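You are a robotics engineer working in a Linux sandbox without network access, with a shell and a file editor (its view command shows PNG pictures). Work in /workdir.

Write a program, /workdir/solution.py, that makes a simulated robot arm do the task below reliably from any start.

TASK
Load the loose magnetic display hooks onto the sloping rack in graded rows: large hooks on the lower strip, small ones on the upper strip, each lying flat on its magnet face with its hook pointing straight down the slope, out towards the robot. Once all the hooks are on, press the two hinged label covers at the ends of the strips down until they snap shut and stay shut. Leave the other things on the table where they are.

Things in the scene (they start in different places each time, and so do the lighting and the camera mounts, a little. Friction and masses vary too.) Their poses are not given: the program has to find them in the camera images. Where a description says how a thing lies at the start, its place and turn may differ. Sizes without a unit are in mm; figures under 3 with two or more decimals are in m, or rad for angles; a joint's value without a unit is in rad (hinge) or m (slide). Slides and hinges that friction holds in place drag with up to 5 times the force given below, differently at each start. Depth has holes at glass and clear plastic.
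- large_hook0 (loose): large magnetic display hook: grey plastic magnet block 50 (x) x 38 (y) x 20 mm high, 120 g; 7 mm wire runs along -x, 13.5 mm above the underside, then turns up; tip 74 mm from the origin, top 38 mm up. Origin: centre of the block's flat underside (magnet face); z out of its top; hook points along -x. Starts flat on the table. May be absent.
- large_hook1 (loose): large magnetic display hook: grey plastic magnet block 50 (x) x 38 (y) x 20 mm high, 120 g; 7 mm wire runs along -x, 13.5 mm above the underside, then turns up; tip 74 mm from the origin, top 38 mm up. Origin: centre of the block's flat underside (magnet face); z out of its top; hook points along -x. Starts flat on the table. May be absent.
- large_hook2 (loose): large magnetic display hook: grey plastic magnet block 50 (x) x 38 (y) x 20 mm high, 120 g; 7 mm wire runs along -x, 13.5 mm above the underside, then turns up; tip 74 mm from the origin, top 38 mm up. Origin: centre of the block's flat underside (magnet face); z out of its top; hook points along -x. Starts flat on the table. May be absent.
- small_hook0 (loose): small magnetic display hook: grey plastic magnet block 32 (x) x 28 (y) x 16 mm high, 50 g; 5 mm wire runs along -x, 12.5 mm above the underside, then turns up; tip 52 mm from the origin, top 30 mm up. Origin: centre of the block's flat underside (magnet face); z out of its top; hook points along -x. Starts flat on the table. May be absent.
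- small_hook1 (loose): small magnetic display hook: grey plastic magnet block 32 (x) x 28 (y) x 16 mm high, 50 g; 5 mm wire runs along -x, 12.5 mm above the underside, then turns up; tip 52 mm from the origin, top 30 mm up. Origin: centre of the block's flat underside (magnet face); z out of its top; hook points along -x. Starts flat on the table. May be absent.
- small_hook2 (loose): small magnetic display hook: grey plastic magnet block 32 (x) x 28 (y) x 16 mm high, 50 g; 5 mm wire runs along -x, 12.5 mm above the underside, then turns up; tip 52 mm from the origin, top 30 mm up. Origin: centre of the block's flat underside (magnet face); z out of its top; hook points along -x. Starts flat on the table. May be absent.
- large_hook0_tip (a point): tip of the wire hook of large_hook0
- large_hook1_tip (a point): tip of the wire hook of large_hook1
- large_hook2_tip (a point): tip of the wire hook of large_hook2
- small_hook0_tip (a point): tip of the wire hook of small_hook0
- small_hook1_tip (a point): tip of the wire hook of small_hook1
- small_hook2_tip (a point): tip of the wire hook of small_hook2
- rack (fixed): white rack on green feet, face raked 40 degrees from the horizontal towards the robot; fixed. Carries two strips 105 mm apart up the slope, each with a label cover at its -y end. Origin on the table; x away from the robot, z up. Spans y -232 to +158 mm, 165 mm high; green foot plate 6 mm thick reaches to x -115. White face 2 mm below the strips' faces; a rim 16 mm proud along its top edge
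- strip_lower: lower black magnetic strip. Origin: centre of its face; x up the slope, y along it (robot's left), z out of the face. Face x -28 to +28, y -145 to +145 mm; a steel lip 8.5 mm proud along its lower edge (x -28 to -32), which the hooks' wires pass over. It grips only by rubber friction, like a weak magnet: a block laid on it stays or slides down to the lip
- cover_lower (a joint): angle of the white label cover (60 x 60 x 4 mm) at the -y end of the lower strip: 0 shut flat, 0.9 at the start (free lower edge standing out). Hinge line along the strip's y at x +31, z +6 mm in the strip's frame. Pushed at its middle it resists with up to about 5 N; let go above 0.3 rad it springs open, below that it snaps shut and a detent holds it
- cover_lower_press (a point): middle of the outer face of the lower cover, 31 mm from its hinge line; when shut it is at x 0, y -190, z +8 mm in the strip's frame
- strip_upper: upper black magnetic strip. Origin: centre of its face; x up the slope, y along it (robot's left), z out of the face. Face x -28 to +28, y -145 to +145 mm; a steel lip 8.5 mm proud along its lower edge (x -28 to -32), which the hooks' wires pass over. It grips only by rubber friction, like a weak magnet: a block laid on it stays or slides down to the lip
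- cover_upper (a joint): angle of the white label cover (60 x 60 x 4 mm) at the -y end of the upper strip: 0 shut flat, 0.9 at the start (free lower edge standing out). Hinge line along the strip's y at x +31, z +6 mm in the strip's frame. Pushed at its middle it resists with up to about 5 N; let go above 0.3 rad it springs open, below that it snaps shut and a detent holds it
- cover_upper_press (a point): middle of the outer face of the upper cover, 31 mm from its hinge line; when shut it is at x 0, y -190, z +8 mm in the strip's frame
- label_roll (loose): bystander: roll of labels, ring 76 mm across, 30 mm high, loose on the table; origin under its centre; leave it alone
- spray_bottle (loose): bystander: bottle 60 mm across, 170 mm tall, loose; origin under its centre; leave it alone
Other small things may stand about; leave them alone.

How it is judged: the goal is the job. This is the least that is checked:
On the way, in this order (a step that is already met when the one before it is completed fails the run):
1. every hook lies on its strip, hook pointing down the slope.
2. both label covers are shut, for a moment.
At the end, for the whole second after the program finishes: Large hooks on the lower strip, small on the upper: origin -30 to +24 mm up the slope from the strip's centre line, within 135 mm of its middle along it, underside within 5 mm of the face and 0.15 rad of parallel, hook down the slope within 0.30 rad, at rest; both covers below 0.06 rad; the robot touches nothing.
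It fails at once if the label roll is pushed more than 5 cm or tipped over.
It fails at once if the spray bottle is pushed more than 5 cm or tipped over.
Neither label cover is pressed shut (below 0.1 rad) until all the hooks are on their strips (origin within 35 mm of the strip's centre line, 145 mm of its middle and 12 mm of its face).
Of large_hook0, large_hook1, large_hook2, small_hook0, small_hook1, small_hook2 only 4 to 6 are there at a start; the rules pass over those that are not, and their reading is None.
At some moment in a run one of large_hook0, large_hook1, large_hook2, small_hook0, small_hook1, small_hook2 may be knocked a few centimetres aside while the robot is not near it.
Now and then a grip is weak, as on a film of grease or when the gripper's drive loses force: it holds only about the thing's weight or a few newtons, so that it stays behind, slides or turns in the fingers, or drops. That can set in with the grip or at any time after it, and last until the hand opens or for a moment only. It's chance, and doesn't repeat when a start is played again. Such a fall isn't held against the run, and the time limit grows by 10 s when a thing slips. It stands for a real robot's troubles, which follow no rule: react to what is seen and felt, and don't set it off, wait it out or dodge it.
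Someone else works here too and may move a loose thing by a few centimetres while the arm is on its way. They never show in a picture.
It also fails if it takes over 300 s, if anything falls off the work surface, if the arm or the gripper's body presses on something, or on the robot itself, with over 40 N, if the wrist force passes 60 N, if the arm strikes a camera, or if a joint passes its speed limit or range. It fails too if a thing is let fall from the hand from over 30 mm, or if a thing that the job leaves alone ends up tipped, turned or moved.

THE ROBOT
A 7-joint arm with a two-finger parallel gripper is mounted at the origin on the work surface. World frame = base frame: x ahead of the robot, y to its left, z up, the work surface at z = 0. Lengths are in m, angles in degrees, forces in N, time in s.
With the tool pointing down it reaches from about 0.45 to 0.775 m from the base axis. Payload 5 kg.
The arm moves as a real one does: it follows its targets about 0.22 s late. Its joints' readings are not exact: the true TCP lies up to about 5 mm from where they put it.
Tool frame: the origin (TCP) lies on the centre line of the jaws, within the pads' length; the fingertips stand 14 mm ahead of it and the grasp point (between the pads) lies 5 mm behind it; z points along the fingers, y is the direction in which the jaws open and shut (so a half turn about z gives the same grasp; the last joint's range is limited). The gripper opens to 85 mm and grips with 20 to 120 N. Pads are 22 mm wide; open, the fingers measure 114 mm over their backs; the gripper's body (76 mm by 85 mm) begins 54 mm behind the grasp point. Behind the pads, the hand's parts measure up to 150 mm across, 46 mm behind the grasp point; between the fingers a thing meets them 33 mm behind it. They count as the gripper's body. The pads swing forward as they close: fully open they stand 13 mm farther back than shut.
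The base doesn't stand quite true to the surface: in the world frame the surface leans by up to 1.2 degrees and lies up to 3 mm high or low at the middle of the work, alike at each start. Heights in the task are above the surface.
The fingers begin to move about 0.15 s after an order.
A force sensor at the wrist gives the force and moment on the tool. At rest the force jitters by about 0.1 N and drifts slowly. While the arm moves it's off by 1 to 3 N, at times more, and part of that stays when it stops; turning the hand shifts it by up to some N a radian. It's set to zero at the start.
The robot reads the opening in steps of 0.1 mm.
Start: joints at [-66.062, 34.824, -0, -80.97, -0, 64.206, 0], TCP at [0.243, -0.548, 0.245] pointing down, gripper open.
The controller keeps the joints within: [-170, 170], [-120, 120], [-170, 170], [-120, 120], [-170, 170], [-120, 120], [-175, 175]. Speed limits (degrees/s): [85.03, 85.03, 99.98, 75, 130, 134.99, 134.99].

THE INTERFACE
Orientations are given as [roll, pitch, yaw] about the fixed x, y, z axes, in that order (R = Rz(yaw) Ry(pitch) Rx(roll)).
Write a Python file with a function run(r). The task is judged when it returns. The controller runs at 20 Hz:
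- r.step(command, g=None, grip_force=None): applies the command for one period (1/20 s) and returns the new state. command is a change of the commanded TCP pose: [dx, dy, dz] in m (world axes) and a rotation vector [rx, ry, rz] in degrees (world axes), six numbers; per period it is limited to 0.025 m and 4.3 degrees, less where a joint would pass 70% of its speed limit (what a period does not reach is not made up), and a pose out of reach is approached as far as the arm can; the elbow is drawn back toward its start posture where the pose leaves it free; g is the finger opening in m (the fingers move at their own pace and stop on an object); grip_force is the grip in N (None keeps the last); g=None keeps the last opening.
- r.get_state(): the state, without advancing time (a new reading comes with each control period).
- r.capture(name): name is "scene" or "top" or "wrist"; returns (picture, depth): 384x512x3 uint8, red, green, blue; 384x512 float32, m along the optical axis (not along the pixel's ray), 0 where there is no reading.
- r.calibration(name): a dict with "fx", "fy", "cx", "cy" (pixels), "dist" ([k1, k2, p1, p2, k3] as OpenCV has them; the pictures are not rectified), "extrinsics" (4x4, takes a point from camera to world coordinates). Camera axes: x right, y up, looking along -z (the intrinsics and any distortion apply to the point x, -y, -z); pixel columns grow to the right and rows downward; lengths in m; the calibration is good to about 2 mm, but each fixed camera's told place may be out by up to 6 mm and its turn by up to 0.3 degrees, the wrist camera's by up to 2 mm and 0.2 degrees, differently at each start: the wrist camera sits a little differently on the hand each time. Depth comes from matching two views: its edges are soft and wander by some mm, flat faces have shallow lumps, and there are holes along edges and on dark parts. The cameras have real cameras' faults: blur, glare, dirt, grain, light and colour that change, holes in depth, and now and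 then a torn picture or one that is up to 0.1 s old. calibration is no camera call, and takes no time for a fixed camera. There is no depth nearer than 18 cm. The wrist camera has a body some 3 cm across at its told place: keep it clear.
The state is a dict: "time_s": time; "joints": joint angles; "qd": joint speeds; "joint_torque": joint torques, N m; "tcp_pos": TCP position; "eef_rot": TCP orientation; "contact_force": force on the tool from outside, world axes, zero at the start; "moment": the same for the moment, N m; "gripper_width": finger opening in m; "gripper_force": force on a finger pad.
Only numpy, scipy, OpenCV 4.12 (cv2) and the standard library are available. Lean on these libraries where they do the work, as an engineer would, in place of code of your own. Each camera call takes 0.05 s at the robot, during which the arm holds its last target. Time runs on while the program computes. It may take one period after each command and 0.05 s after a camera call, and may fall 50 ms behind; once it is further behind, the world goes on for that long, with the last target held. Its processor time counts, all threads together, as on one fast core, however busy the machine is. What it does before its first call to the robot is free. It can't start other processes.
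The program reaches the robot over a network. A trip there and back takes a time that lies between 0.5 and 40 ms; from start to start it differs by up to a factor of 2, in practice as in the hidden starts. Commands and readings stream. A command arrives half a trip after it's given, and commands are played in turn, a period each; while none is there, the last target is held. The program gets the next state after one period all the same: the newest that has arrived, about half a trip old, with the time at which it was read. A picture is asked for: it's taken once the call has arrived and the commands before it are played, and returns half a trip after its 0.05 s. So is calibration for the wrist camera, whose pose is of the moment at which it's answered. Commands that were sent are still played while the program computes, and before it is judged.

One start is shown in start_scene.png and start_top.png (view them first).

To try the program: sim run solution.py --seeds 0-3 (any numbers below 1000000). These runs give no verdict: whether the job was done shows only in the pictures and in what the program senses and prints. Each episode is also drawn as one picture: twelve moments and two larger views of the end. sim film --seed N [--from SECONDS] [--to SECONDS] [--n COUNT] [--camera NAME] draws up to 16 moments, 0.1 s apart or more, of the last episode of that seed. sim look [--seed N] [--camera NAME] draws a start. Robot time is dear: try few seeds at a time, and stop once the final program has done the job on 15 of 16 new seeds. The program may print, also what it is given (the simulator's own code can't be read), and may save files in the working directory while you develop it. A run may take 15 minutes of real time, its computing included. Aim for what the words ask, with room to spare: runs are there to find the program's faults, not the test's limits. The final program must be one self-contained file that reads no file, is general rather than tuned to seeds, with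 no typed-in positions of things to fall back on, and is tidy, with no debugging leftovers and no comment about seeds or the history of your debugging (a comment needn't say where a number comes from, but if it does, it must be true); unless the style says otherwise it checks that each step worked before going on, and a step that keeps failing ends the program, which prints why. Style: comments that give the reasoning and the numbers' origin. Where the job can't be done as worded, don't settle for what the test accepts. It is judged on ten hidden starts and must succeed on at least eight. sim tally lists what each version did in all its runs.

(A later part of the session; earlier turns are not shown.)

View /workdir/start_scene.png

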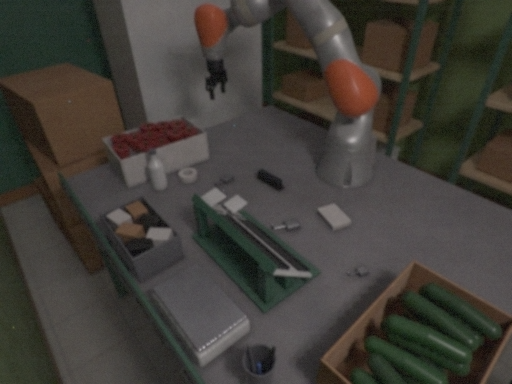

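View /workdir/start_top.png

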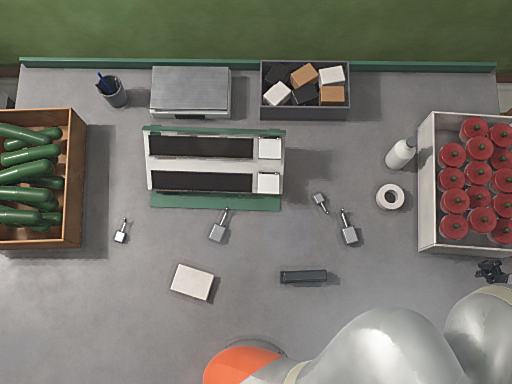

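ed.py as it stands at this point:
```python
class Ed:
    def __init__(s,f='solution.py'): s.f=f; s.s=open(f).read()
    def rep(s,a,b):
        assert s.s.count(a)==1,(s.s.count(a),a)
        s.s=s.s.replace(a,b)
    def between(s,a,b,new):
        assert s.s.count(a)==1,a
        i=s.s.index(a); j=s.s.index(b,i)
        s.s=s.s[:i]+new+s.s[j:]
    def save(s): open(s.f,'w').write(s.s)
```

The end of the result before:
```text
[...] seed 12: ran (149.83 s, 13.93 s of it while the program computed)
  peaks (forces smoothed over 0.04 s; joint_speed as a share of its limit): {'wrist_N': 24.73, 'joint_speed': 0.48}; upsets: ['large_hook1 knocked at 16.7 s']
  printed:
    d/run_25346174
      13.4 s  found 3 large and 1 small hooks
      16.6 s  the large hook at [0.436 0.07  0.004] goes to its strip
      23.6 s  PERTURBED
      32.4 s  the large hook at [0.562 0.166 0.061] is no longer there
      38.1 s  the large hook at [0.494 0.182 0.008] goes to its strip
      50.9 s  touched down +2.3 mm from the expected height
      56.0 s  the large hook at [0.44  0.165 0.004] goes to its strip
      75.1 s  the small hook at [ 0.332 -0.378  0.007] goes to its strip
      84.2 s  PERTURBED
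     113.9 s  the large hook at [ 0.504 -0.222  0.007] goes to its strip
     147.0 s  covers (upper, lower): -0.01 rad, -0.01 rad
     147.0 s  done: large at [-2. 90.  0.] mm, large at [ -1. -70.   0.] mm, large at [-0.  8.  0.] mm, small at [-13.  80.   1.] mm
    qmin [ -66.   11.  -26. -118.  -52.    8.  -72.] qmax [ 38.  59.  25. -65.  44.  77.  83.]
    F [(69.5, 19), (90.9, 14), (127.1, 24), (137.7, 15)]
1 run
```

```bash
cd /workdir; sed -n 1,60p solution.py; echo ...; sed -n 165,240p solution.py; echo ...; sed -n 395,475p solution.py; echo ...; sed -n 630,735p solution.py
```

```bash
cd /workdir; sed -n '735,$p' solution.py; awk 'length>100{print FILENAME": "FNR}' solution.py
```

```text
"""Load the magnetic display hooks onto the sloping rack, then shut the label covers.

The top camera gives the rack's rough place and the tall obstacles. All that has to be
exact is measured with the wrist camera, whose errors largely cancel with the arm's, and
the last millimetres to a surface are felt with the force sensor.

The lower strip is too near the base for the tool to stand square to it (the elbow would
have to bend past 120 degrees), so hooks are gripped with the tool leaning towards their
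back. A hook that can't be gripped that way where it lies is first moved to a free spot.

Units: m, degrees, N, s. A frame is a 4x4 matrix. A pose is [x, y, z, yaw, pitch, roll] of
the TCP, with all angles zero when the tool points down and its x axis points ahead.
"""
from dataclasses import dataclass
from itertools import product

import cv2
import numpy as np
from scipy import ndimage
from scipy.spatial.transform import Rotation

cv2.setNumThreads(1)
MM = 1e-3
PERIOD = 0.05
UP = np.array([0.0, 0.0, 1.0])

# Arm: the link lengths of a KUKA iiwa 14, which reproduce the given start pose.
SHOULDER_Z, UPPER_ARM, FOREARM, WRIST_TO_TCP = 0.36, 0.42, 0.40, 0.2854
MIN_WRIST_RADIUS = 0.414   # the elbow's 120 degree limit is met at 0.410 from the shoulder
MAX_WRIST_REACH = 0.79     # 0.82 when stretched
MAX_HAND_TURN = 160        # the last joint has 175, and leaning the tool uses some of that

# Gripper, from the task's description.
TIP_AHEAD, PAD_HALF, FINGER_THICKNESS, FULL_OPEN = 0.014, 0.011, 0.0145, 0.085
GRIP_FORCE = 25            # ample for 120 g
TIP_CLEARANCE = 0.003      # fingertip above a hook's underside; covers the camera's 2 mm

# Rack, from the task's description, in the frame of the lower strip.
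RAKE = 40
STRIP_PITCH, STRIP_HALF_X, STRIP_HALF_Y = 0.105, 0.028, 0.145
LIP_X = -0.030
COVER_Y, HINGE_X, HINGE_Z, COVER_OPEN = -0.190, 0.031, 0.006, 0.9
# Places along a strip: 80 mm apart leaves room for a finger between two blocks, and the
# row is shifted a little to keep the hand's 150 mm width off the open covers.
SLOTS = (0.088, 0.008, -0.072)
LIP_GAP = 0.008            # a block is laid this far above the lip, so as not to land on it

# Template misfits: whole hooks mostly score under 0.1, other things 0.15 or more.
SURE, DOUBTFUL = 0.12, 0.22

MAX_TURN = 14   # a hook that has turned more than this in the fingers is gripped afresh
MAX_MOVES, MAX_SETBACKS = 28, 8


class Failure(Exception):
    """A step keeps failing; the program ends."""


class Setback(Exception):
    """One try went wrong; the program looks again and retries."""
...


# ---------------------------------------------------------------- hooks

class Kind:
    """A size of hook. The bend's start was measured in depth pictures; the rest is given."""

    def __init__(self, name, block, wire, wire_z, bend, tip, top, strip_x, leans):
        self.name, self.strip_x, self.leans = name, strip_x, leans
        self.length, self.width, self.height = (size * MM for size in block)
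        self.radius, self.wire_z = wire * MM / 2, wire_z * MM
        self.bend, self.tip, self.top = bend * MM, tip * MM, top * MM
        self.seat_x = self.length / 2 - STRIP_HALF_X   # the origin, resting against the lip
        straight = np.linspace(-self.length / 2 - 0.005, -self.bend, 8)
        self.wire = np.vstack([grid(straight, 0, self.wire_z),
                               [[-self.tip, 0, self.top - self.radius - 0.002]]])
        self.corners = grid([-self.length / 2, self.length / 2],
                            [-self.width / 2, self.width / 2], [0, self.height])
        self.outline = np.vstack([self.corners[::2], self.wire - self.radius * UP])
        self.extremes = np.vstack([self.corners, self.wire[3], self.wire[-2:]])
        self.templates = {rest: Template(self, rest) for rest in (0, 90, -90, 180)}

    def lying(self, rest):
        """The hook's frame in that of its support, when it is rolled by `rest`."""
        T = frame(x=rest) @ frame(-self.height / 2 * UP)
        return shifted(T, -apply(T, self.corners)[:, 2].min() * UP)


class Template:
    """What a depth picture shows of a hook that lies rolled by `rest` about its x axis.

    Its frame lies in the middle of the block's upper face. A ray through a solid point
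    must end there; a ray through a free point, just beside the hook, must go on.
    """

    def __init__(self, kind, rest):
        across, down = (kind.height, kind.width) if rest % 180 else (kind.width, kind.height)
        self.half = a, b = np.array([kind.length, across]) / 2
        self.to_hook = frame(-down * UP) @ kind.lying(rest)
        edge = 0.003   # depth edges are soft by about this much
        face = grid(np.linspace(edge - a, a - edge, 6), np.linspace(edge - b, b - edge, 5), 0)
        ring = np.vstack([grid(np.linspace(-a, a, 6), [-b - edge, b + edge], 0),
                          grid([-a - edge, a + edge], np.array([-0.9, -0.6, 0.6, 0.9]) * b, 0),
                          grid(a + edge * np.arange(1, 4), 0, -0.004)])
        axis = apply(self.to_hook, kind.wire)
        beside = np.array([0, kind.radius + 0.005, 0])
        parts = [face, axis + 0.6 * kind.radius * UP, ring,
                 np.vstack([axis[1:-1] + beside, axis[1:-1] - beside])]
        self.points = np.vstack(parts).astype(np.float32)
        self.part = np.repeat(np.arange(4), [len(p) for p in parts])
        self.weights = (np.array([0.3, 0.25, 0.3, 0.15]) / np.bincount(self.part))[self.part]


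# Leans: the angles to try between tool and block, best first. The upper strip is far enough
# away to need none, but some lean keeps the wrist away from its stretched, singular posture.
LARGE = Kind("large", (50, 38, 20), 7, 13.5, 63, 74, 38, 0.0, (20, 16, 12, 24))
SMALL = Kind("small", (32, 28, 16), 5, 12.5, 44, 52, 30, STRIP_PITCH, (15, 10, 5, 0))
KINDS = (LARGE, SMALL)


@dataclass(eq=False)
class Hook:
    kind: Kind
    T: np.ndarray
    rest: int
    misfit: float

    @property
    def pos(self):
        return self.T[:3, 3]

    def __str__(self):
        return f"{self.kind.name} hook at {np.round(self.pos, 3)}"


# ---------------------------------------------------------------- pictures
...
        T = T @ frame(middle, z=turn)
    return T


def find_hooks(view, height_of, rests):
    """The hooks in a view; `height_of` gives points' heights over the table or rack face."""
    height = height_of(view.cloud)
    raised = ((height > 0.0105) & (height < 0.06) & view.valid).astype(np.uint8)
    raised = cv2.morphologyEx(raised, cv2.MORPH_CLOSE, disc(1))
    inset = cv2.distanceTransform(raised, cv2.DIST_L2, 5)
    radius = inset * view.depth / view.K[0, 0]
    # A block is a raised patch 16 to 38 mm wide, or a bit wider where a side shows too.
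    peaks = (inset >= cv2.dilate(inset, disc(4))) & (radius > 0.007) & (radius < 0.028)
    tried, found = [], []
    for point in view.cloud[peaks][np.argsort(-radius[peaks])].astype(float):
        if any(np.linalg.norm(point - other) < 0.014 for other in tried) or \
                any(np.linalg.norm(point - hook.pos) < 0.032 for hook in found):
            continue
        tried.append(point)
        patch = view.around(point, 0.012)
        patch = patch[np.linalg.norm(patch - point, axis=1) < 0.010]
        normal, centre = fit_plane(patch, UP, point, (0.01, 0.002, 0.0015))
        if normal[2] < 0.4:
            continue
        # So small a patch may seem tilted by several degrees when it lies flat.
        support = (height_of(centre + MM * np.eye(3)) - height_of(centre)) / MM
        if angle_between(normal, support / np.linalg.norm(support)) < 7:
            normal = support / np.linalg.norm(support)
        best = min((hook for kind, rest in product(KINDS, rests)
                    for hook in matches(view, kind, rest, frame_on(normal, centre))
                    if height_of(apply(hook.T, kind.extremes)).min() > -0.005),   # not sunk in
                   key=lambda hook: hook.misfit, default=None)
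        if best is None:
            continue
        # A poorer match, such as a half hidden hook, counts only if it lies flat.
        flat = np.abs(height_of(apply(best.T, best.kind.outline[:4]))).max() < 0.004
        if best.misfit < (DOUBTFUL if flat and best.rest == 0 else SURE):
            found.append(best)
    return found


def slip_in_hand(view, fingers, kind, T):
    """How far the held hook has slipped from the frame T: (along, up, pitch) in that frame.

    It is too near the camera to give depth, but the hole it leaves is a sharp silhouette.
    Between flat pads it can only slide in their plane and turn about the jaws' axis.
    """
    window = view.IN_HAND
    weights = ((view.hole.astype(np.float32) - view.far) * ~fingers)[window]
    middle = kind.height / 2 * UP
    corners = kind.corners - 0.0007 * np.sign(kind.corners - middle)   # its edges are rounded
    points = np.vstack([corners, [[-kind.length / 2, 0, kind.wire_z]], kind.wire[-2:]])

    def best(alongs, ups, pitches):
        slips = grid(alongs, ups, pitches)
        turns = Rotation.from_euler("y", slips[:, 2:], degrees=True).as_matrix()
        moved = (points - middle) @ turns.transpose(0, 2, 1) + middle
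        moved[..., ::2] += slips[:, None, :2]
        row, col, z = view.pixels(apply(T, moved))
        pixels = np.round(8 * np.dstack([col - window[1].start, row - window[0].start]))
        # Gravity slides it down rather than along; the weights are in pixels of overlap.
        scores = -(np.abs(slips) / (0.001, 0.001, 1)) @ (120, 30, 8)
        for i, drawn in enumerate(pixels.astype(np.int32)):
            mask = np.zeros(weights.shape, np.uint8)
            cv2.fillConvexPoly(mask, cv2.convexHull(drawn[:8]), 1, shift=3)
            thickness = round(2 * kind.radius * view.K[0, 0] / z[i, 9])
            cv2.polylines(mask, [drawn[8:]], False, 1, thickness, shift=3)
            scores[i] += cv2.mean(weights, mask)[0] * cv2.countNonZero(mask)
        return slips[scores.argmax()], scores.max()

    def search(pitches, closer):
        (along, up, pitch), _ = best(np.arange(-8, 9, 4) * MM, np.arange(-15, 4, 3) * MM, pitches)
        return best(along + np.arange(-2, 3) * MM, up + np.arange(-3, 4) * MM, pitch + closer)

    level, level_score = search(0, 0)
    turned, turned_score = search(np.arange(-72, 73, 8), np.arange(-6, 7, 2))
    # The outline changes little over some turns; noise alone wins by up to 180 pixels.
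    return turned if turned_score > level_score + 200 and abs(turned[2]) > 6 else level


def rack_plane(points):
...
        heights = (self.padded if padded else self.fine)[self.cells(points)]
        return (heights - points[..., 2]).max(-1)


# ---------------------------------------------------------------- motion

class Arm:
    def __init__(self, robot):
        self.robot = robot
        self.state = robot.get_state()
        self.target = self.measured()
        self.opening = FULL_OPEN
        self.held_width = None

    @property
    def T(self):
        return frame_of(self.target)

    @property
    def force(self):
        return np.asarray(self.state["contact_force"])

    def measured(self):
        T = frame(self.state["tcp_pos"])
        T[:3, :3] = Rotation.from_euler("xyz", self.state["eef_rot"], degrees=True).as_matrix()
        return pose_of(T)

    def step(self, pose=None):
        command = np.zeros(6)
        if pose is not None:
            turn = (rotations(pose) * rotations(self.target).inv()).as_rotvec(degrees=True)
            command = np.r_[pose[:3] - self.target[:3], turn]
            self.target = pose
        self.state = self.robot.step(command, g=self.opening, grip_force=GRIP_FORCE)

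    def wait(self, seconds):
        for _ in range(round(seconds / PERIOD)):
            self.step()

    def timed(self, path, speed):
        """One pose per period along a path, with soft ends.

        Joints are kept to about half their limits, since the controller silently drops
        whatever would pass 70%. With the wrist nearly straight the elbow has to swing to
        turn the hand, which takes up to twice the joint speed.
        """
        path = np.vstack([self.target, path])
        angles = arm_angles(path)
        outward = -np.cos(np.radians(angles[:, 3])) * path[:, 4]
        bend = 180 - angles[:, 1] - angles[:, 2] - outward
        ease = np.clip(bend[1:, None] / 45, (0.5, 1, 1, 0.7), 1)
        times = np.column_stack([
            np.linalg.norm(np.diff(path[:, :3], axis=0), axis=1) / speed,
            np.linalg.norm(np.diff(path[:, 3:], axis=0) / (75, 35, 35), axis=1),
            np.abs(np.diff(angles, axis=0)) / ease / (42, 42, 37, 75)]).max(1)
        clock = np.r_[0, np.cumsum(times + 1e-9)]
        ramp = np.hanning(8 if speed > 0.05 else 4)
        pace = np.convolve(np.ones(int(clock[-1] / PERIOD) + 1), ramp[1:-1])
        ticks = np.cumsum(pace) / pace.sum() * clock[-1]
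        return np.column_stack([np.interp(ticks, clock, column) for column in path.T])

    def follow(self, path, speed, limit=12, settle=True):
        """Follow a path; stop and return False if the force changes by more than limit."""
        rest_force = self.force
        poses = self.timed(path, speed)
        for i in range(len(poses) + 20 * settle):
            self.step(poses[i] if i < len(poses) else None)
            if np.linalg.norm(self.force - rest_force) > limit:
                self.halt(self.force - rest_force)
                return False
            if self.held_width and self.state["gripper_width"] < self.held_width - 0.006:
                self.held_width = None
                self.wait(0.6)
                raise Setback("the hook slipped out of the fingers")
            if i > len(poses) + 3 and np.abs(self.state["qd"]).max() < 0.4:
                break
        if settle and np.abs((self.measured() - self.target) / ([0.0012] * 3 + [0.6] * 3)).max() > 1:
            self.target = self.measured()   # the controller dropped part of the path
        return True

    def halt(self, push):
        """Take back the target's lead on the arm, with a brief kick away from the push."""
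        stop = self.measured()
        away = np.r_[push / np.linalg.norm(push), 0, 0, 0]
        lead = np.abs((stop - self.target) / ([0.015] * 3 + [2] * 3)).max()
        for pose in np.linspace(self.target, stop + 0.003 * away, int(lead) + 2)[1:]:
            self.step(pose)
        self.step(stop + 0.0002 * away)
        self.wait(0.25)

    def move(self, T, speed, **options):
        return self.follow(np.linspace(self.target, pose_of(T), 6)[1:], speed, **options)

    def set_opening(self, opening, wait=True):
        self.opening, self.held_width = opening, None
        widths = []
        while wait and len(widths) < 50 and (len(widths) < 7 or np.ptp(widths[-3:]) > 0.0003):
            self.step()
            widths.append(self.state["gripper_width"])
        return self.state["gripper_width"]


# ---------------------------------------------------------------- the job

@dataclass
class Grasp:
```

```text
class Grasp:
    tool: np.ndarray      # tool frame in the world when the fingers close
    in_hook: np.ndarray   # tool frame in the hook's frame once they have squared it up
    width: float          # of the block between the pads
    opening: float
    rest: int = 0         # how the hook is to lie afterwards
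    slipped: bool = False


def across_grasp(kind, lean, flip=0, roll=0, along=0.0, lift=0.0):
    """The tool in the hook's frame for a grasp across the block's width.

    The lowest corner of the fingertips is just over the support, and the part of the pads
    that meets the block, 7 mm ahead of the TCP, is near the hook's centre of mass.
    """
    T = frame(z=flip, y=lean, x=180 + roll)
    tips = grid([-PAD_HALF, PAD_HALF], np.array([-1, 1]) * (kind.width / 2 + 0.012), TIP_AHEAD)
    T[:2, 3] = np.array([along - 0.002, 0]) - 0.007 * T[:2, 2]
    T[2, 3] = TIP_CLEARANCE + lift - apply(T, tips)[:, 2].min()
    return T


def lengthwise_grasp(kind, side, lean, flip, lift=0.0):
    """The same for a grasp on the block's ends, to one side of the wire and leaning outwards."""
    T = frame(x=-side * lean, z=90 + flip) @ frame(x=180)
    tips = apply(T, grid([-PAD_HALF, PAD_HALF], 0, TIP_AHEAD))
    T[1, 3] = side * (kind.radius + 0.003 - (side * tips[:, 1]).min())
    T[2, 3] = TIP_CLEARANCE + lift - tips[:, 2].min()
    return T


def thickness_grasp(kind, side, lean, flip):
    """A grasp on the upper edge of a hook that lies on its side, magnet face to top."""
    T = frame((-0.002, side * kind.width / 2, kind.height / 2), x=-side * 90)
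    return T @ frame(-0.3 * kind.width * UP, z=flip, y=lean, x=180) @ frame(-TIP_AHEAD * UP)


def corner_grasp(kind, side, flip):
    """A grasp on the ends of a hook that lies on its back, slanting in over one long edge.

    A quarter turn about the jaws' axis then lays the hook on its side.
    """
    T = frame((0, side * kind.width / 2, 0), x=-side * 135)
    return (T @ frame((0, -side * 0.003, -kind.height / 2), z=90 + flip, x=180)
            @ frame(-TIP_AHEAD * UP))


class Job:
    # Camera stops that cover the ground within the arm's reach: right of the rack, before
    # it and left of it; and a second round from other angles, for what the first missed.
    STOPS = [(0.47, -0.31, -80), (0.47, 0.0, 0), (0.47, 0.31, 80)]
    WIDE_STOPS = [(0.36, -0.29, -38), (0.56, -0.32, -30), (0.44, 0.0, 0), (0.56, 0.32, 30),
                  (0.36, 0.29, 38)]

    def __init__(self, robot):
        self.arm = Arm(robot)
        self.wrist = Camera(robot, "wrist")
        self.camera_mount = np.linalg.inv(self.arm.T) @ self.wrist.place()
        top = Camera(robot, "top").view()
        points = top.cloud[top.valid][::11].astype(float)
        self.table = frame_on(*fit_plane(points, UP, np.zeros(3), (0.03, 0.015, 0.008, 0.005)))
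        self.map = HeightMap(top, self.table)
        self.rack = rough_rack(top, self.table)
        self.hooks, self.decoys, self.troubles, self.fingers = [], [], [], {}
        self.swept = False
        # How many hooks of each size there are: for certain, from the first survey, and at
        # most, since one that is knocked far may be counted again in its new place.
        self.certain, self.suspected = dict.fromkeys(KINDS, 0), dict.fromkeys(KINDS, 0)
        self.load = np.zeros((0, 3))
        self.rests = (0,)

    def say(self, text):
        print(f"{self.arm.state['time_s']:6.1f} s  {text}")

    def strip(self, kind):
        return self.rack @ frame((kind.strip_x, 0, 0))

    # ------------------------------------------------------------ getting about

    def travel(self, goal):
        """Swing round the base to a tool frame, as low as the obstacles allow."""
        start, end = self.arm.target, pose_of(goal)
        poses = np.linspace(start, end, 60)
        # Interpolating the wrist in polar coordinates keeps it within reach all the way.
        wrists = np.array([wrist_of(self.arm.T), wrist_of(goal)])
        radius = np.linspace(*np.hypot(wrists[:, 0], wrists[:, 1]), len(poses))
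        bearing = np.radians(np.linspace(*azimuth(wrists), len(poses)))
        turns = rotations(poses).as_matrix()
        poses[:, 0] = radius * np.cos(bearing) + WRIST_TO_TCP * turns[:, 0, 2]
        poses[:, 1] = radius * np.sin(bearing) + WRIST_TO_TCP * turns[:, 1, 2]
        opening = self.arm.held_width or self.arm.opening
        body = np.vstack([finger_points(opening)[::5], hand_points(opening), self.load])
        placed = body @ turns.transpose(0, 2, 1) + poses[:, None, :3]
        # 20 mm to spare, as the arm's lag cuts corners; one hump, without dips in between.
        floor = poses[:, 2] + np.maximum(self.map.intrusion(placed) + 0.02, 0)
        hump = np.minimum(np.maximum.accumulate(floor), np.maximum.accumulate(floor[::-1])[::-1])
        hump = ndimage.uniform_filter1d(ndimage.maximum_filter1d(hump, 9), 7)
        poses[:, 2] = np.maximum(hump, poses[:, 2])
        poses[[0, -1], 2] = floor[[0, -1]]
        if not self.arm.follow(np.vstack([poses, end]), 0.3):
            raise Setback("the hand met something on its way")
        if np.abs(self.arm.target - end).max() > 1e-6:
            self.arm.move(goal, 0.05)

    def withdraw(self, direction, distance):
        goal = shifted(self.arm.T, direction * distance)
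        self.arm.move(goal, 0.1, limit=30, settle=False)

    def touch(self, direction, distance, force):
        """Creep on until something pushes back; True if it did.

        A contact is some 100 N/mm stiff and the arm runs on for about 0.1 s, so this
        speed keeps the peak near half the 60 N limit.
        """
        goal = shifted(self.arm.T, direction * distance)
        return not self.arm.move(goal, 0.0035, limit=force)

    # ------------------------------------------------------------ looking

    def look(self, close_up=False):
        """Take a wrist view and update the table plane, the obstacles and the hooks."""
        view = self.wrist.view(holding=len(self.load) > 0)
        self.map.update(view)
        points = view.cloud[view.valid][::23].astype(float)
        normal, centre = fit_plane(points, self.table[:3, 2], self.table[:3, 3],
                                   (0.015, 0.005, 0.002))
        if np.mean(np.abs((points - centre) @ normal) < 0.002) > 0.3 and normal[2] > 0.999:
            self.table = frame_on(normal, centre)
        # A doubtful match neither revives a known decoy nor overrules a better sighting.
        settled = self.decoys + [old.pos for old in self.hooks
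                                 if old.misfit < SURE and not view.sees_through(old)]
        sighted = find_hooks(view, self.height_of, self.rests)
        found = [hook for hook in sighted if hook.misfit < SURE or close_up or
                 all(np.linalg.norm(hook.pos - place) > 0.02 for place in settled)]

        def replaced(old):
            """Either its place is now empty, or it was found again at most a knock away."""
            return view.sees_through(old) or any(
                np.linalg.norm(new.pos - old.pos) < (0.045 if new.kind is old.kind else 0.02)
                for new in found)

        self.hooks = [old for old in self.hooks if not replaced(old)] + found
        for kind in KINDS:
            seen = sum(hook.kind is kind and hook.misfit < SURE for hook in self.hooks)
            self.suspected[kind] = min(3, max(self.suspected[kind], seen))
        return view, found

    def height_of(self, points):
        """Height over the rack's face for points that are over it, else over the table."""
        x, y, z = np.moveaxis(local(self.rack.astype(points.dtype), points), -1, 0)
        over_rack = (x > -0.04) & (x < 0.17) & (y > -0.24) & (y < 0.165) & (z > -0.008)
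        return np.where(over_rack, z, local(self.table.astype(points.dtype), points)[..., 2])

    def over_rack(self, offset, pitch):
        """A tool frame that faces the rack, offset from the middle of the lower strip."""
        return frame(self.rack[:3, 3], z=azimuth(self.rack[:3, 0])) @ frame(offset, y=pitch, x=180)

    def go_to_rack_view(self, y, x):
        """From here the camera sees both strips and covers over the open fingers."""
        self.arm.set_opening(FULL_OPEN, wait=False)
        self.travel(self.over_rack((x - 0.02, y, 0.23), -18))

    def check_rack(self):
        """Look at the rack afresh, twice if need be: only what is seen now counts as on it."""
        expected = sum(self.seated(hook) for hook in self.hooks)
        self.hooks = [hook for hook in self.hooks if not self.seated(hook)]
        for y, x in ((-0.02, 0), (0.04, -0.02)):
            self.go_to_rack_view(y, x)
            view, _ = self.look()
            if sum(self.seated(hook) for hook in self.hooks) >= expected:
                break
        return view

    def learn_fingers(self):
        """Note which pixels the fingers cover when they hold each size of block."""
        for kind in KINDS:
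            self.arm.set_opening(kind.width - 0.001)
            hole = self.wrist.view().hole.astype(np.uint8)
            self.fingers[kind] = cv2.dilate(cv2.morphologyEx(hole, cv2.MORPH_OPEN, disc(4)),
                                            disc(2)) > 0

    def measure_rack(self):
        for y, x in ((-0.02, 0), (0.02, 0.02), (-0.05, 0.03)):
            self.go_to_rack_view(y, x)
            rack = exact_rack(self.wrist.view(), self.rack)
            if rack is not None:
                self.rack = rack
                self.look()
                return
        raise Failure("the wrist camera does not find the rack's strips")

    def survey(self, stops):
        """Look down at the table from (x, y, yaw) stops, starting at the nearer end."""
        self.arm.set_opening(FULL_OPEN, wait=False)
        for x, y, yaw in stops[::1 if self.arm.target[1] < 0 else -1]:
            self.travel(frame((x, y, 0.32), z=yaw, x=180))
            self.look()

    def seated(self, hook):
        """On its own strip, flat and pointing down the slope, well inside the limits."""
        T = np.linalg.inv(self.strip(hook.kind)) @ hook.T
        x, y, z = T[:3, 3]
        return (hook.rest == 0 and -0.02 < x < 0.014 and abs(y) < 0.128 and abs(z) < 0.003
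                and angle_between(T[:3, 2], UP) < 5.5 and abs(azimuth(T[:3, 0])) < 9)

    def missing(self, counts):
        return (len(self.hooks) < 4 or
                any(sum(h.kind is kind for h in self.hooks) < n for kind, n in counts.items()))

    # ------------------------------------------------------------ planning

    def squared(self, hook):
        """The hook's frame, laid exactly onto the table or strip if it lies flat on it."""
        for support in (self.table, self.rack):
            normal, gap = support[:3, 2], local(support, hook.pos)[2]
            if abs(gap) < 0.0025 and angle_between(hook.T[:3, 2], normal) < 4:
                return frame_on(normal, hook.pos - normal * gap / 2, hook.T[:3, 0])
        return hook.T

    def clear(self, hook, grasp, check_fingers):
        """Whether a grasp keeps off the obstacles. Fingers need a close view to tell."""
        if self.map.intrusion(apply(grasp.tool, hand_points(grasp.opening))) > -0.003:
            return False
        tips = apply(grasp.tool, finger_points(grasp.opening))
        if grasp.width == hook.kind.length:   # these pass the hook's own wire by design
            tips = tips[np.abs(local(hook.T, tips)[:, 1]) > hook.kind.radius + 0.006]
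        return not check_fingers or self.map.intrusion(tips, padded=False) < 0.0015

    def across_grasps(self, hook, leans, flips):
        """Grasps in reach, best first. A little roll shifts the wrist by 35 mm."""
        kind, T = hook.kind, self.squared(hook)
        fits = ((0.009, 0, 0), (0.006, 0, 0), (0.006, -0.006, 0), (0.006, 0.005, 0),
                (0.005, 0, 0.004))
        for roll, lean, flip in product((0, 7, -7), leans, flips):
            for gap, along, lift in fits:
                planned = across_grasp(kind, lean, flip, roll, along, lift)
                if not reachable(T @ planned):
                    break
                in_hook = frame(planned[:3, 3] * (1, 0, 1), z=flip, y=lean, x=180)
                yield Grasp(T @ planned, in_hook, kind.width, kind.width + 2 * gap)

    def lengthwise_grasps(self, hook):
        """For a hook that lies with one side against something."""
        kind, T = hook.kind, self.squared(hook)
        leans = (0, 12, 24, 34) if kind is LARGE else (0, 12, 24)   # more only nips a corner
        for lift, lean, side, flip, gap in product((0, 0.004), leans, (1, -1), (0, 180),
                                                   (0.008, 0.005)):
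            in_hook = lengthwise_grasp(kind, side, lean, flip, lift)
            if reachable(T @ in_hook):
                yield Grasp(T @ in_hook, in_hook, kind.length, kind.length + 2 * gap)

    def thickness_grasps(self, hook):
        """Tilted to 42 degrees and let go, the block falls flat: it balances at about 32."""
        kind, side = hook.kind, np.sign(hook.rest)
        for lean, flip, gap in product((0, 12, -12), (0, 180), (0.009, 0.005)):
            in_hook = thickness_grasp(kind, side, lean, flip)
            if reachable(hook.T @ in_hook):
                yield Grasp(hook.T @ in_hook, in_hook, kind.height, kind.height + 2 * gap,
                            rest=(90 - 42) * side)

    def corner_grasps(self, hook):
        kind = hook.kind
        for side, flip, gap in product((1, -1), (0, 180), (0.008, 0.005)):
            in_hook = corner_grasp(kind, side, flip)
            if reachable(hook.T @ in_hook):
                yield Grasp(hook.T @ in_hook, in_hook, kind.length, kind.length + 2 * gap,
                            rest=90 * side)

    def free_slot(self, hook):
        """The frame in which the hook is to come down on its strip."""
        strip = self.strip(hook.kind)
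        others = [local(strip, apply(h.T, h.kind.outline)) for h in self.hooks if h is not hook]
        taken = np.concatenate([[np.inf]] + [
            p[(np.abs(p - (-0.005, 0, 0)) < (0.035, 0.2, 0.04)).all(1), 1] for p in others])
        need = hook.kind.width / 2 + 0.007 + FINGER_THICKNESS + 0.002   # an opened finger
        for y in np.r_[SLOTS, np.arange(0.116, -0.101, -0.002)]:
            if np.abs(taken - y).min() > need:
                return strip @ frame((hook.kind.seat_x + LIP_GAP, y, 0))
        return None

    def plan(self, hook, check_fingers):
        """A grasp or None, and whether it reaches the strip without a regrip."""
        slot = self.free_slot(hook)
        leans = () if slot is None else self.placing_leans(hook.kind, slot)
        if hook.rest:
            righting = self.corner_grasps if hook.rest == 180 else self.thickness_grasps
            choices = [(righting(hook), False)]
        else:
            choices = [
                (self.across_grasps(hook, leans, (0,)), True),
                (self.across_grasps(hook, (0, 10, -10, 20, -20, 30, -30), (0, 180)), False),
< truncated lines 292-301 >
...    return [lean for lean in kind.leans
                if reachable(slot @ frame((0, 0, 0.02)) @ across_grasp(kind, lean))]

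    def staging_spot(self, hook, grasp):
        """The nearest bare place from which the hook can be gripped again for its strip."""
        kind = hook.kind
        slot = self.strip(kind) @ frame((kind.seat_x, 0, 0))
        leans = self.placing_leans(kind, slot)[:1] or [max(kind.leans)]
        room = np.vstack([grid(np.arange(-0.025, 0.04, 0.01), np.arange(-0.04, 0.041, 0.01), 0),
                          grid(np.arange(-kind.tip - 0.005, 0, 0.01), [-0.01, 0.01], 0)])
        spots = grid(np.arange(0.43, 0.68, 0.025), np.arange(-48, 49, 3), np.arange(-120, 121, 30))
        radius, bearing, yaw = spots[:, 0], np.radians(spots[:, 1]), spots[:, 1] + spots[:, 2]
        xy = radius[:, None] * np.column_stack([np.cos(bearing), np.sin(bearing)])
        xy = np.vstack([xy, np.tile(hook.pos[:2], (17, 1))])
        yaw = np.r_[yaw, azimuth(hook.pos) + np.arange(-120, 121, 15)]
        # Rough seconds of travel: there, and from there to the rack.
        effort = (np.linalg.norm(xy - hook.pos[:2], axis=1) / 0.2 + np.abs(yaw) / 100
                  + np.abs(wrap(yaw - azimuth(hook.T[:3, 0]))) / 100 + np.abs(xy[:, 1]) / 0.25)
        normal = self.table[:3, 2]
        for i in np.argsort(effort):
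            pos = np.r_[xy[i], 0]
            pos[2] = -local(self.table, pos)[2] / normal[2]
            heading = np.radians(yaw[i])
            T = frame_on(normal, pos, (np.cos(heading), np.sin(heading), 0))
            points = apply(T, room)
            unseen = np.mean(self.map.near[self.map.cells(points)] < -0.5)
            if self.map.intrusion(points) > 0.005 or unseen > 0.2:
                continue
            tools = [T @ kind.lying(grasp.rest) @ grasp.in_hook, T @ across_grasp(kind, leans[0])]
            inward = -0.01 * pos / np.linalg.norm(pos)   # to spare, should it land a bit off
            if all(reachable(shifted(tool, inward)) and
                   self.map.intrusion(apply(tool, hand_points(grasp.opening))) < -0.012
                   for tool in tools):
                return T
        raise Setback("there is no free spot on which to regrip the hook")

    # ------------------------------------------------------------ handling

    def hover(self, tool, hook):
        """Go to over a tool frame, with the hook well beyond the 18 cm where depth starts."""
        camera = tool @ self.camera_mount
        short = 0.245 - local(camera, hook.pos)[2]
        blocked = self.map.intrusion(apply(tool, hand_points(FULL_OPEN))) + 0.01
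        self.travel(shifted(tool, max(np.clip(short / -camera[2, 2], 0.08, 0.16), blocked) * UP))
        if self.arm.opening < FULL_OPEN:
            self.arm.set_opening(FULL_OPEN)

    def find_again(self, hook):
        """Take a view from close by and return the hook as it lies now."""
        _, found = self.look(close_up=True)
        near = [h for h in found if h.kind is hook.kind and h.misfit < SURE + 0.04
                and np.linalg.norm(h.pos - hook.pos) < 0.07]
        if not near:
            self.decoys.append(hook.pos)
            self.hooks = [h for h in self.hooks if np.linalg.norm(h.pos - hook.pos) > 0.02]
            raise Setback(f"the {hook} is no longer there")
        return min(near, key=lambda h: np.linalg.norm(h.pos - hook.pos))

    def approach(self, hook):
        """Look at the hook from over its grasp; return it as it lies now, with its plan."""
        grasp, direct = self.plan(hook, check_fingers=False)
        from_above = False
        for _ in range(3):
            if grasp:
                self.hover(grasp.tool, hook)
            elif not from_above:
                # Straight over the hook nothing next to it is hidden. With the camera on
                # the inner side, the hand stays within reach.
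                tool = frame(hook.pos, z=azimuth(hook.pos) + 120, x=180)
                self.hover(tool @ frame(-self.camera_mount[:3, 3] * (1, 1, 0)), hook)
                from_above = True
            else:
                break
            hook = self.find_again(hook)
            grasp, direct = self.plan(hook, check_fingers=True)
            # The camera's mounting error cancels only if the hand keeps its heading.
            if grasp and (from_above or abs(pose_of(grasp.tool)[3] - self.arm.target[3]) < 45):
                break
        if grasp is None:
            raise Setback(f"there is no room to grip the {hook}")
        return hook, grasp, direct

    def pick(self, hook, grasp):
        arm = self.arm
        arm.set_opening(grasp.opening, wait=False)
        self.travel(shifted(grasp.tool, 0.04 * UP))
        if self.wrist.view().sees_through(hook):
            raise Setback("the hook was moved at the last moment")
        if not arm.move(grasp.tool, 0.045, limit=5):
            raise Setback("the fingers met something on the way down")
        width = arm.set_opening(0.0)
        self.hooks.remove(hook)
        if not -0.007 < width - grasp.width < 0.004:   # pads that grip by their tips read narrow
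            raise Setback(f"the fingers closed to {width / MM:.1f} mm, not on the block")
        arm.held_width = width
        self.load = local(grasp.in_hook, hook.kind.extremes)
        self.withdraw(UP if hook.rest else hook.T[:3, 2], 0.02)

    def check_grip(self, view, kind, grasp):
        """Update the grasp if the hook has slipped; return by how many degrees it turned."""
        if grasp.width != kind.width:
            grasp.slipped = True   # held this way it hides behind a finger: assume the worst
            return 0
        along, up, pitch = slip_in_hand(view, self.fingers[kind], kind,
                                        self.arm.T @ np.linalg.inv(grasp.in_hook))
        self.say(f"in hand {along / MM:+.0f} {up / MM:+.0f} mm {pitch:+.0f} deg")
        up = min(up, 0)   # a hook does not slip upwards, but may read 2 mm high
        if np.hypot(along, up) > 0.0025 or pitch:
            middle = kind.height / 2 * UP
            slip = frame(middle + (along, 0, up), y=pitch) @ frame(-middle)
            grasp.in_hook, grasp.slipped = np.linalg.inv(slip) @ grasp.in_hook, True
            self.load = local(grasp.in_hook, kind.extremes)
        return abs(pitch)

    def set_down(self, kind, grasp, spot):
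        """Lower the held hook until it rests on the surface at spot, and let go.

        Return False, still holding it, if it has turned in the fingers on the way.
        """
        arm, normal, goal = self.arm, spot[:3, 2], spot @ kind.lying(grasp.rest)
        self.travel(shifted(goal @ grasp.in_hook, 0.02 * normal + 0.045 * UP))
        if self.check_grip(self.wrist.view(), kind, grasp) > MAX_TURN:
            return False
        tool = goal @ grasp.in_hook
        # The picture may miss a slip of 4 mm, so the slow part starts higher than that.
        doubt = 0.010 if grasp.slipped else 0.007
        path = [pose_of(shifted(tool, rise * normal)) for rise in (0.02, doubt)]
        if (arm.follow(path, 0.07, limit=6, settle=False)
                and not self.touch(-normal, doubt + 0.008, 2.5)):
            raise Setback("the hook met no surface")
        gap = (arm.target[:3] - tool[:3, 3]) @ normal
        self.say(f"touched down {gap / MM:+.1f} mm from the expected height")
        self.load = self.load[:0]
        if grasp.rest % 90:
            # It leans on the lower finger, which has little room and must not lift it again.
            arm.set_opening(grasp.width + 0.006)
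            self.hooks.append(Hook(kind, spot, 0, DOUBTFUL))
            self.withdraw(-arm.T[:3, 2], 0.035)
        else:
            arm.set_opening(grasp.width + 0.014)
            self.hooks.append(Hook(kind, goal, grasp.rest, DOUBTFUL))
            self.withdraw(-arm.T[:3, 2] + 0.5 * UP, 0.022)
        return True

    def put_on_strip(self, hook, grasp):
        """Return False, still holding the hook, if this grasp does not get it there."""
        # Stop short of the strip, where the camera sees it over the held block.
        kind = hook.kind
        x, _, z = frame(y=-RAKE)[:3, 0] * kind.strip_x
        self.travel(self.over_rack((x - 0.085, 0.01, z + 0.11), -8))
        view, _ = self.look()
        turned = self.check_grip(view, kind, grasp)
        slot = self.free_slot(hook)
        if slot is None or turned > MAX_TURN:
            return False
        if grasp.slipped:
            slot = slot @ frame((0.002, 0, 0))
        return (reachable(slot @ frame((0, 0, 0.02)) @ grasp.in_hook)
                and self.set_down(kind, grasp, slot))

    def put_on_table(self, hook, grasp):
        for _ in range(3):
            if self.set_down(hook.kind, grasp, self.staging_spot(hook, grasp)):
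                return
        raise Setback("the hook keeps turning in the fingers")

    def handle(self, hook):
        """Take a hook one step nearer to its strip."""
        hook, grasp, direct = self.approach(hook)
        if self.seated(hook):
            return
        self.say(f"the {hook} goes to " + ("its strip" if direct else "a free spot")
                 + (", to be righted" if hook.rest else ""))
        if not direct:
            self.staging_spot(hook, grasp)   # make sure of one before lifting the hook
        self.pick(hook, grasp)
        try:
            if direct and self.put_on_strip(hook, grasp):
                return
        except Setback as why:
            if not self.arm.held_width:
                raise
            self.say(why)
        self.put_on_table(hook, grasp)

    def recover(self):
        """Empty the hand, get clear and look under it, for hooks in any posture."""
        arm = self.arm
        arm.held_width = None
        if arm.state["gripper_width"] > 0.003 and arm.state["gripper_force"] > GRIP_FORCE / 2:
            # Something is still held, in an unknown way: lower it rather than drop it.
            room = -self.map.intrusion(apply(arm.T, finger_points(0.04)))
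            if room > 0.01:
                arm.move(shifted(arm.T, (0.005 - room) * UP), 0.012, limit=3)
        arm.set_opening(max(arm.state["gripper_width"] + 0.012, 0.03))
        self.load = self.load[:0]
        self.withdraw(UP, 0.04)
        self.rests = tuple(LARGE.templates)
        x, y = arm.target[:2] * max(0.95, 0.44 / np.hypot(*arm.target[:2]))
        self.survey([(x, y, azimuth(arm.target))])

    def next_hook(self):
        """Large hooks first and near ones first, but last of all those that gave trouble."""
        def rank(hook):
            troubles = sum(np.linalg.norm(hook.pos - place) < 0.02 for place in self.troubles)
            return troubles, hook.kind is SMALL, np.linalg.norm(hook.pos - self.arm.target[:3])

        return min((hook for hook in self.hooks if not self.seated(hook)), key=rank, default=None)

    def load_rack(self):
        """Handle hooks until a fresh look at the rack shows them all in place."""
        searches = 0
        for _ in range(MAX_MOVES):
            hook = self.next_hook()
            try:
                if hook:
                    self.handle(hook)
                    continue
                if not self.swept and len(self.hooks) < 6:
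                    self.survey(self.WIDE_STOPS)
                    self.swept = True
                    if self.next_hook():
                        continue
                self.check_rack()
                if self.next_hook():
                    continue
                if searches == 2:
                    if self.missing(self.certain):
                        raise Failure("a hook is missing")
                    self.suspected = dict(self.certain)
                if not self.missing(self.suspected):
                    return
                searches += 1
                self.rests = tuple(LARGE.templates)
                self.survey(self.STOPS if searches == 1 else self.WIDE_STOPS)
            except Setback as why:
                self.say(why)
                self.troubles.append(hook.pos if hook else self.arm.target[:3])
                if len(self.troubles) > MAX_SETBACKS:
                    raise Failure(f"too many setbacks; the last: {why}")
                self.recover()
        raise Failure("the hooks do not stay in place")

    # ------------------------------------------------------------ covers

    def press_cover(self, strip):
        """Push a cover round its hinge with the shut fingertips, then press it home."""
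        lean = 20   # between the cover's normals when open and when shut, and in reach

        def tool_at(angle):
            """A corner of the tips lies on the cover, their middle 36 mm from the hinge."""
            tilt = np.degrees(angle)
            corner = PAD_HALF * abs(np.sin(np.radians(tilt - lean)))
            return (strip @ frame((HINGE_X, COVER_Y, HINGE_Z), y=tilt)
                    @ frame((-0.036, 0, 0.002 + corner), y=lean - tilt, x=180)
                    @ frame((0, 0, -TIP_AHEAD)))

        arm, normal = self.arm, strip[:3, 2]
        arm.set_opening(0.0, wait=False)
        self.travel(shifted(tool_at(COVER_OPEN), 0.02 * UP))
        # The cover resists with up to 5 N, and snaps shut by itself below 0.3 rad.
        if arm.follow([pose_of(tool_at(a)) for a in np.linspace(COVER_OPEN, 0.15, 10)], 0.03,
                      limit=15):
            self.touch(-normal, 0.010, 6)
        self.withdraw(-arm.T[:3, 2], 0.04)

    def open_covers(self):
        """The strips whose cover is not seen shut, upper first: open, it overhangs the lower."""
        view = self.check_rack()
        strips = [self.strip(kind) for kind in (SMALL, LARGE)]
        angles = [cover_angle(view, strip) for strip in strips]
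        self.say("covers (upper, lower): " +
                 ", ".join("not seen" if a is None else f"{a:.2f} rad" for a in angles))
        return [strip for strip, a in zip(strips, angles) if a is None or a > 0.06]

    def shut_covers(self):
        strips = [self.strip(kind) for kind in (SMALL, LARGE)]
        for _ in range(3):
            for strip in strips:
                self.press_cover(strip)
            strips = self.open_covers()
            if not strips:
                return
        raise Failure("a label cover does not stay shut")

    def run(self):
        self.survey(self.STOPS[:1])
        self.learn_fingers()
        self.measure_rack()
        self.survey(self.STOPS[1:])
        self.certain = dict(self.suspected)
        self.say(f"found {self.certain[LARGE]} large and {self.certain[SMALL]} small hooks")
        self.load_rack()
        self.shut_covers()
        if self.missing(self.suspected) or self.next_hook():
            self.load_rack()
        self.say("done: " + ", ".join(
            f"{h.kind.name} at {np.round(local(self.strip(h.kind), h.pos) / MM)} mm"
            for h in self.hooks))


def run(r):
    try:
        Job(r).run()
    except (Failure, Setback) as why:
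        print(f"stopped: {why}")
solution.py: 706
```

```bash
cd /workdir; python3 - <<'E'
from ed import Ed
e=Ed();rep=e.rep
e.between("    def follow(self","    def halt(",'''    def follow(self, path, speed, limit=12, settle=True):
        """Follow a path; stop and return False if something pushes back by more than limit.

        The sensor wanders by several N as the hand moves and turns, so the limit applies
        to the change over the last half second, and a wider one to the whole move.
        """
        forces = [self.force]
        poses = self.timed(path, speed)
        for i in range(len(poses) + 20 * settle):
            self.step(poses[i] if i < len(poses) else None)
            for push, allowed in ((self.force - forces[-10:][0], limit),
                                  (self.force - forces[0], limit + 8)):
                if np.linalg.norm(push) > allowed:
                    self.halt(push)
                    return False
            forces.append(self.force)
            if self.held_width and self.state["gripper_width"] < self.held_width - 0.006:
                self.held_width = None
                self.wait(0.6)
                raise Setback("the hook slipped out of the fingers")
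            if i > len(poses) + 3 and np.abs(self.state["qd"]).max() < 0.4:
                break
        error = np.abs(self.measured() - self.target)
        if settle and (error[:3].max() > 0.0012 or error[3:].max() > 0.6):
            self.target = self.measured()   # the controller dropped part of the path
        return True

''')
e.between("        if (arm.follow(path, 0.07","        self.load = self.load[:0]\n        if grasp.rest % 90",'''        arm.follow(path, 0.07, limit=6, settle=False)
        # Should that have stopped early, creeping on tells a real contact from a false one.
        to_go = shifted(tool, -0.008 * normal)[:3, 3] - arm.target[:3]
        if not self.touch(to_go / np.linalg.norm(to_go), np.linalg.norm(to_go), 2.5):
            raise Setback("the hook met no surface")
        if (arm.target[:3] - tool[:3, 3]) @ normal > 0.014:
            self.withdraw(UP, 0.02)
            raise Setback("something is in the way of the hook")
''')
rep('''        self.say(f"in hand {along / MM:+.0f} {up / MM:+.0f} mm {pitch:+.0f} deg")
''','')
rep('''        if np.hypot(along, up) > 0.0025 or pitch:
''','''        if np.hypot(along, up) > 0.0025 or pitch:
            self.say(f"the hook has slid {np.hypot(along, up) / MM:.0f} mm and turned "
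                     f"{pitch:.0f} degrees in the fingers")
''')
rep("            self.decoys.append(hook.pos)\n","""            if hook.misfit >= SURE and not self.seated(hook):
                self.decoys.append(hook.pos)
""")
rep('''            hook = self.find_again(hook)
            grasp, direct = self.plan(hook, check_fingers=True)
''','''            hook = self.find_again(hook)
            if self.seated(hook):
                break
            grasp, direct = self.plan(hook, check_fingers=True)
''')
rep('''        if grasp is None:
            raise Setback(f"there is no room to grip the {hook}")
        return hook, grasp, direct
''','''        return hook, grasp, direct
''')
rep('''        if self.seated(hook):
            return
        self.say(''','''        if self.seated(hook):
            return
        if grasp is None:
            raise Setback(f"there is no room to grip the {hook}")
        self.say(''')
rep('''        fits = ((0.009''','''        # Gap to each finger, shift along the block, and extra height for a low obstacle.
        fits = ((0.009''')
rep('''class Hook:
    kind: Kind
    T: np.ndarray
    rest: int
    misfit: float
''','''class Hook:
    kind: Kind
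    T: np.ndarray
    rest: int       # roll about its x axis: 0 flat, +-90 on a side, 180 on its back
    misfit: float
''')
rep('''        self.load = np.zeros((0, 3))
        self.rests = (0,)
''','''        self.load = np.zeros((0, 3))   # the held hook's outermost points, in the tool frame
        self.rests = (0,)              # postures to look for; all start flat
''')
rep('''        self.hooks, self.decoys, self.troubles, self.fingers = [], [], [], {}
        self.swept = False
''','''        self.hooks = []
        self.decoys = []     # places where a doubtful match proved not to be a hook
        self.troubles = []   # places where a try went wrong
        self.fingers = {}
        self.swept = False   # whether the second round of camera stops has been made
''')
e.save()
E
grep -n "def travel" -A3 solution.py | head -3; awk 'length>100{print FNR}' solution.py; rm -rf d/run_*; sim run solution.py --seeds 100-107 | grep -v drawn
```

```text
825:    def travel(self, goal):
826-        """Swing round the base to a tool frame, as low as the obstacles allow."""
827-        start, end = self.arm.target, pose_of(goal)
seed 100: ran (138.4 s, 4.17 s of it while the program computed)
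  peaks (forces smoothed over 0.04 s; joint_speed as a share of its limit): {'wrist_N': 24.34, 'joint_speed': 0.42}; upsets: ['small_hook2 knocked at 8.7 s']
  printed:
      13.5 s  found 3 large and 3 small hooks
      16.1 s  the large hook at [ 0.445 -0.001  0.004] goes to its strip
      33.0 s  the large hook at [0.479 0.204 0.003] goes to its strip
      50.8 s  the large hook at [ 0.442 -0.102  0.005] goes to its strip
      68.1 s  the small hook at [0.498 0.338 0.002] goes to its strip
      84.8 s  the small hook at [0.573 0.388 0.003] goes to its strip
     104.0 s  the small hook at [ 0.394 -0.394  0.006] goes to its strip
     136.5 s  covers (upper, lower): -0.01 rad, -0.01 rad
     136.5 s  done: large at [-3.  7.  1.] mm, large at [ -1. -69.   0.] mm, large at [-3. 87.  0.] mm, small at [-12.  88.   1.] mm, small at [-12.   8.   1.] mm, small at [-11. -70.   0.] mm
seed 101: ran (132.16 s, 4.62 s of it while the program computed)
  peaks (forces smoothed over 0.04 s; joint_speed as a share of its limit): {'wrist_N': 25.08, 'joint_speed': 0.54}; upsets: ['large_hook0 knocked at 46.1 s']
  printed:
      13.4 s  found 3 large and 1 small hooks
      16.8 s  the large hook at [ 0.436 -0.009  0.005] goes to a free spot
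      30.8 s  the large hook at [ 0.421 -0.089  0.005] goes to its strip
      47.7 s  the large hook at [0.377 0.251 0.003] goes to its strip
      64.8 s  the large hook at [ 0.557 -0.3    0.007] goes to its strip
      82.4 s  the small hook at [ 0.407 -0.237  0.007] goes to its strip
     130.3 s  covers (upper, lower): -0.01 rad, -0.00 rad
     130.3 s  done: large at [-2. 75.  0.] mm, large at [  0. -70.   0.] mm, large at [-1.  7.  0.] mm, small at [-12.  86.   0.] mm
seed 102: ran (130.46 s, 4.97 s of it while the program computed)
  peaks (forces smoothed over 0.04 s; joint_speed as a share of its limit): {'wrist_N': 27.93, 'joint_speed': 0.47}; upsets: ['large_hook2 knocked at 11.6 s', 'large_hook0 was moved 26 mm at 14.7 s']
  printed:
      13.3 s  found 3 large and 1 small hooks
      16.3 s  the large hook at [0.423 0.035 0.   ] goes to its strip
      34.0 s  the large hook at [ 0.488  0.271 -0.001] goes to its strip
      51.1 s  the large hook at [ 0.339 -0.274  0.002] goes to a free spot
      66.4 s  the large hook at [ 0.403 -0.148  0.002] goes to its strip
      83.6 s  the small hook at [ 0.382  0.335 -0.001] goes to its strip
     128.6 s  covers (upper, lower): -0.01 rad, 0.00 rad
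     128.6 s  done: large at [-3. 88.  1.] mm, large at [ -1. -71.   1.] mm, large at [-1.  8.  1.] mm, small at [-12.  87.   1.] mm
seed 103: ran (150.13 s, 5.92 s of it while the program computed)
  peaks (forces smoothed over 0.04 s; joint_speed as a share of its limit): {'wrist_N': 26.42, 'joint_speed': 0.47}; upsets: ['large_hook0 was moved 18 mm at 15.5 s', 'small_hook1 knocked at 25.0 s']
  printed:
      13.3 s  found 3 large and 2 small hooks
      16.1 s  the large hook at [ 0.423 -0.11   0.004] goes to its strip
      32.4 s  the large hook at [0.382 0.241 0.001] goes to its strip
      47.7 s  the small hook at [0.411 0.103 0.002] goes to a free spot
      63.8 s  the small hook at [0.385 0.193 0.001] goes to its strip
      81.8 s  the small hook at [0.507 0.378 0.002] goes to its strip
     114.7 s  the large hook at [ 0.521 -0.318  0.006] goes to its strip
     148.3 s  covers (upper, lower): -0.01 rad, -0.00 rad
     148.3 s  done: large at [-2. 86.  0.] mm, large at [  0. -71.   1.] mm, large at [-2.  7.  1.] mm, small at [-12.  86.   1.] mm, small at [-11.   7.   1.] mm
seed 104: ran (133.77 s, 3.93 s of it while the program computed)
  peaks (forces smoothed over 0.04 s; joint_speed as a share of its limit): {'wrist_N': 22.76, 'joint_speed': 0.56}; upsets: ['large_hook1 knocked at 41.9 s']
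  printed:
      13.5 s  found 1 large and 3 small hooks
      16.4 s  the large hook at [ 0.412 -0.249  0.005] goes to its strip
      35.1 s  the small hook at [0.427 0.144 0.003] goes to its strip
      51.8 s  the small hook at [0.355 0.26  0.002] goes to a free spot
      68.4 s  the small hook at [0.404 0.152 0.003] goes to its strip
      84.5 s  the small hook at [ 0.476 -0.135  0.005] goes to its strip
     132.0 s  covers (upper, lower): -0.01 rad, -0.01 rad
     132.0 s  done: large at [-2. 87. -0.] mm, small at [-12.  87.   0.] mm, small at [-11. -70.   0.] mm, small at [-12.   8.   1.] mm
seed 105: ran (194.27 s, 15.71 s of it while the program computed)
  peaks (forces smoothed over 0.04 s; joint_speed as a share of its limit): {'wrist_N': 28.44, 'joint_speed': 0.51}; upsets: ['large_hook0 was moved 29 mm at 29.4 s', 'large_hook2 knocked at 31.1 s']
  printed:
      13.9 s  found 3 large and 3 small hooks
      16.9 s  the large hook at [ 0.439 -0.036  0.004] goes to its strip
      22.7 s  the hook slipped out of the fingers
      30.8 s  the large hook at [0.418 0.367 0.002] goes to a free spot
      48.1 s  the large hook at [0.45  0.285 0.002] goes to its strip
      66.5 s  the large hook at [0.551 0.433 0.003] goes to a free spot
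      81.3 s  the large hook at [0.491 0.396 0.001] goes to its strip
      98.5 s  the large hook at [ 0.395 -0.017  0.003] goes to its strip
     117.0 s  the small hook at [0.421 0.127 0.003] goes to its strip
     136.7 s  the small hook at [ 0.439 -0.145  0.004] goes to its strip
     155.9 s  the small hook at [ 0.449 -0.245  0.005] goes to its strip
     191.0 s  covers (upper, lower): -0.01 rad, 0.00 rad
     191.0 s  done: large at [-2.  6.  1.] mm, large at [-4. 85.  1.] mm, large at [ -1. -72.   0.] mm, small at [-13.  86.   0.] mm, small at [-11.   6.   0.] mm, small at [-10. -71.   0.] mm
seed 106: stopped at 75.93 s: the force at the wrist passed 60 N (75.93 s, 3.59 s of it while the program computed)
  peaks (forces smoothed over 0.04 s; joint_speed as a share of its limit): {'wrist_N': 62.91, 'joint_speed': 0.52}; upsets: ['large_hook1 knocked at 48.1 s']
  printed:
      13.2 s  found 3 large and 2 small hooks
      15.9 s  the large hook at [ 0.42  -0.173  0.005] goes to its strip
      33.6 s  the large hook at [0.539 0.448 0.003] goes to a free spot
      47.7 s  the large hook at [0.51  0.371 0.002] goes to its strip
      52.8 s  the hook slipped out of the fingers
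      58.5 s  the large hook at [0.532 0.353 0.002] goes to its strip
seed 107: ran (116.69 s, 4.26 s of it while the program computed)
  peaks (forces smoothed over 0.04 s; joint_speed as a share of its limit): {'wrist_N': 34.49, 'joint_speed': 0.47}; upsets: ['small_hook0 knocked at 65.3 s']
  printed:
      13.6 s  found 1 large and 3 small hooks
      16.3 s  the large hook at [ 0.455 -0.062  0.002] goes to its strip
      33.2 s  the small hook at [0.548 0.3   0.001] goes to its strip
      50.7 s  the small hook at [0.43  0.049 0.001] goes to its strip
      68.2 s  the small hook at [ 0.447 -0.394  0.005] goes to its strip
     114.8 s  covers (upper, lower): -0.01 rad, -0.01 rad
     114.8 s  done: large at [-3. 86.  0.] mm, small at [-11.  19.   0.] mm, small at [-12.  87.   1.] mm, small at [-10. -71.   0.] mm
8 run
```

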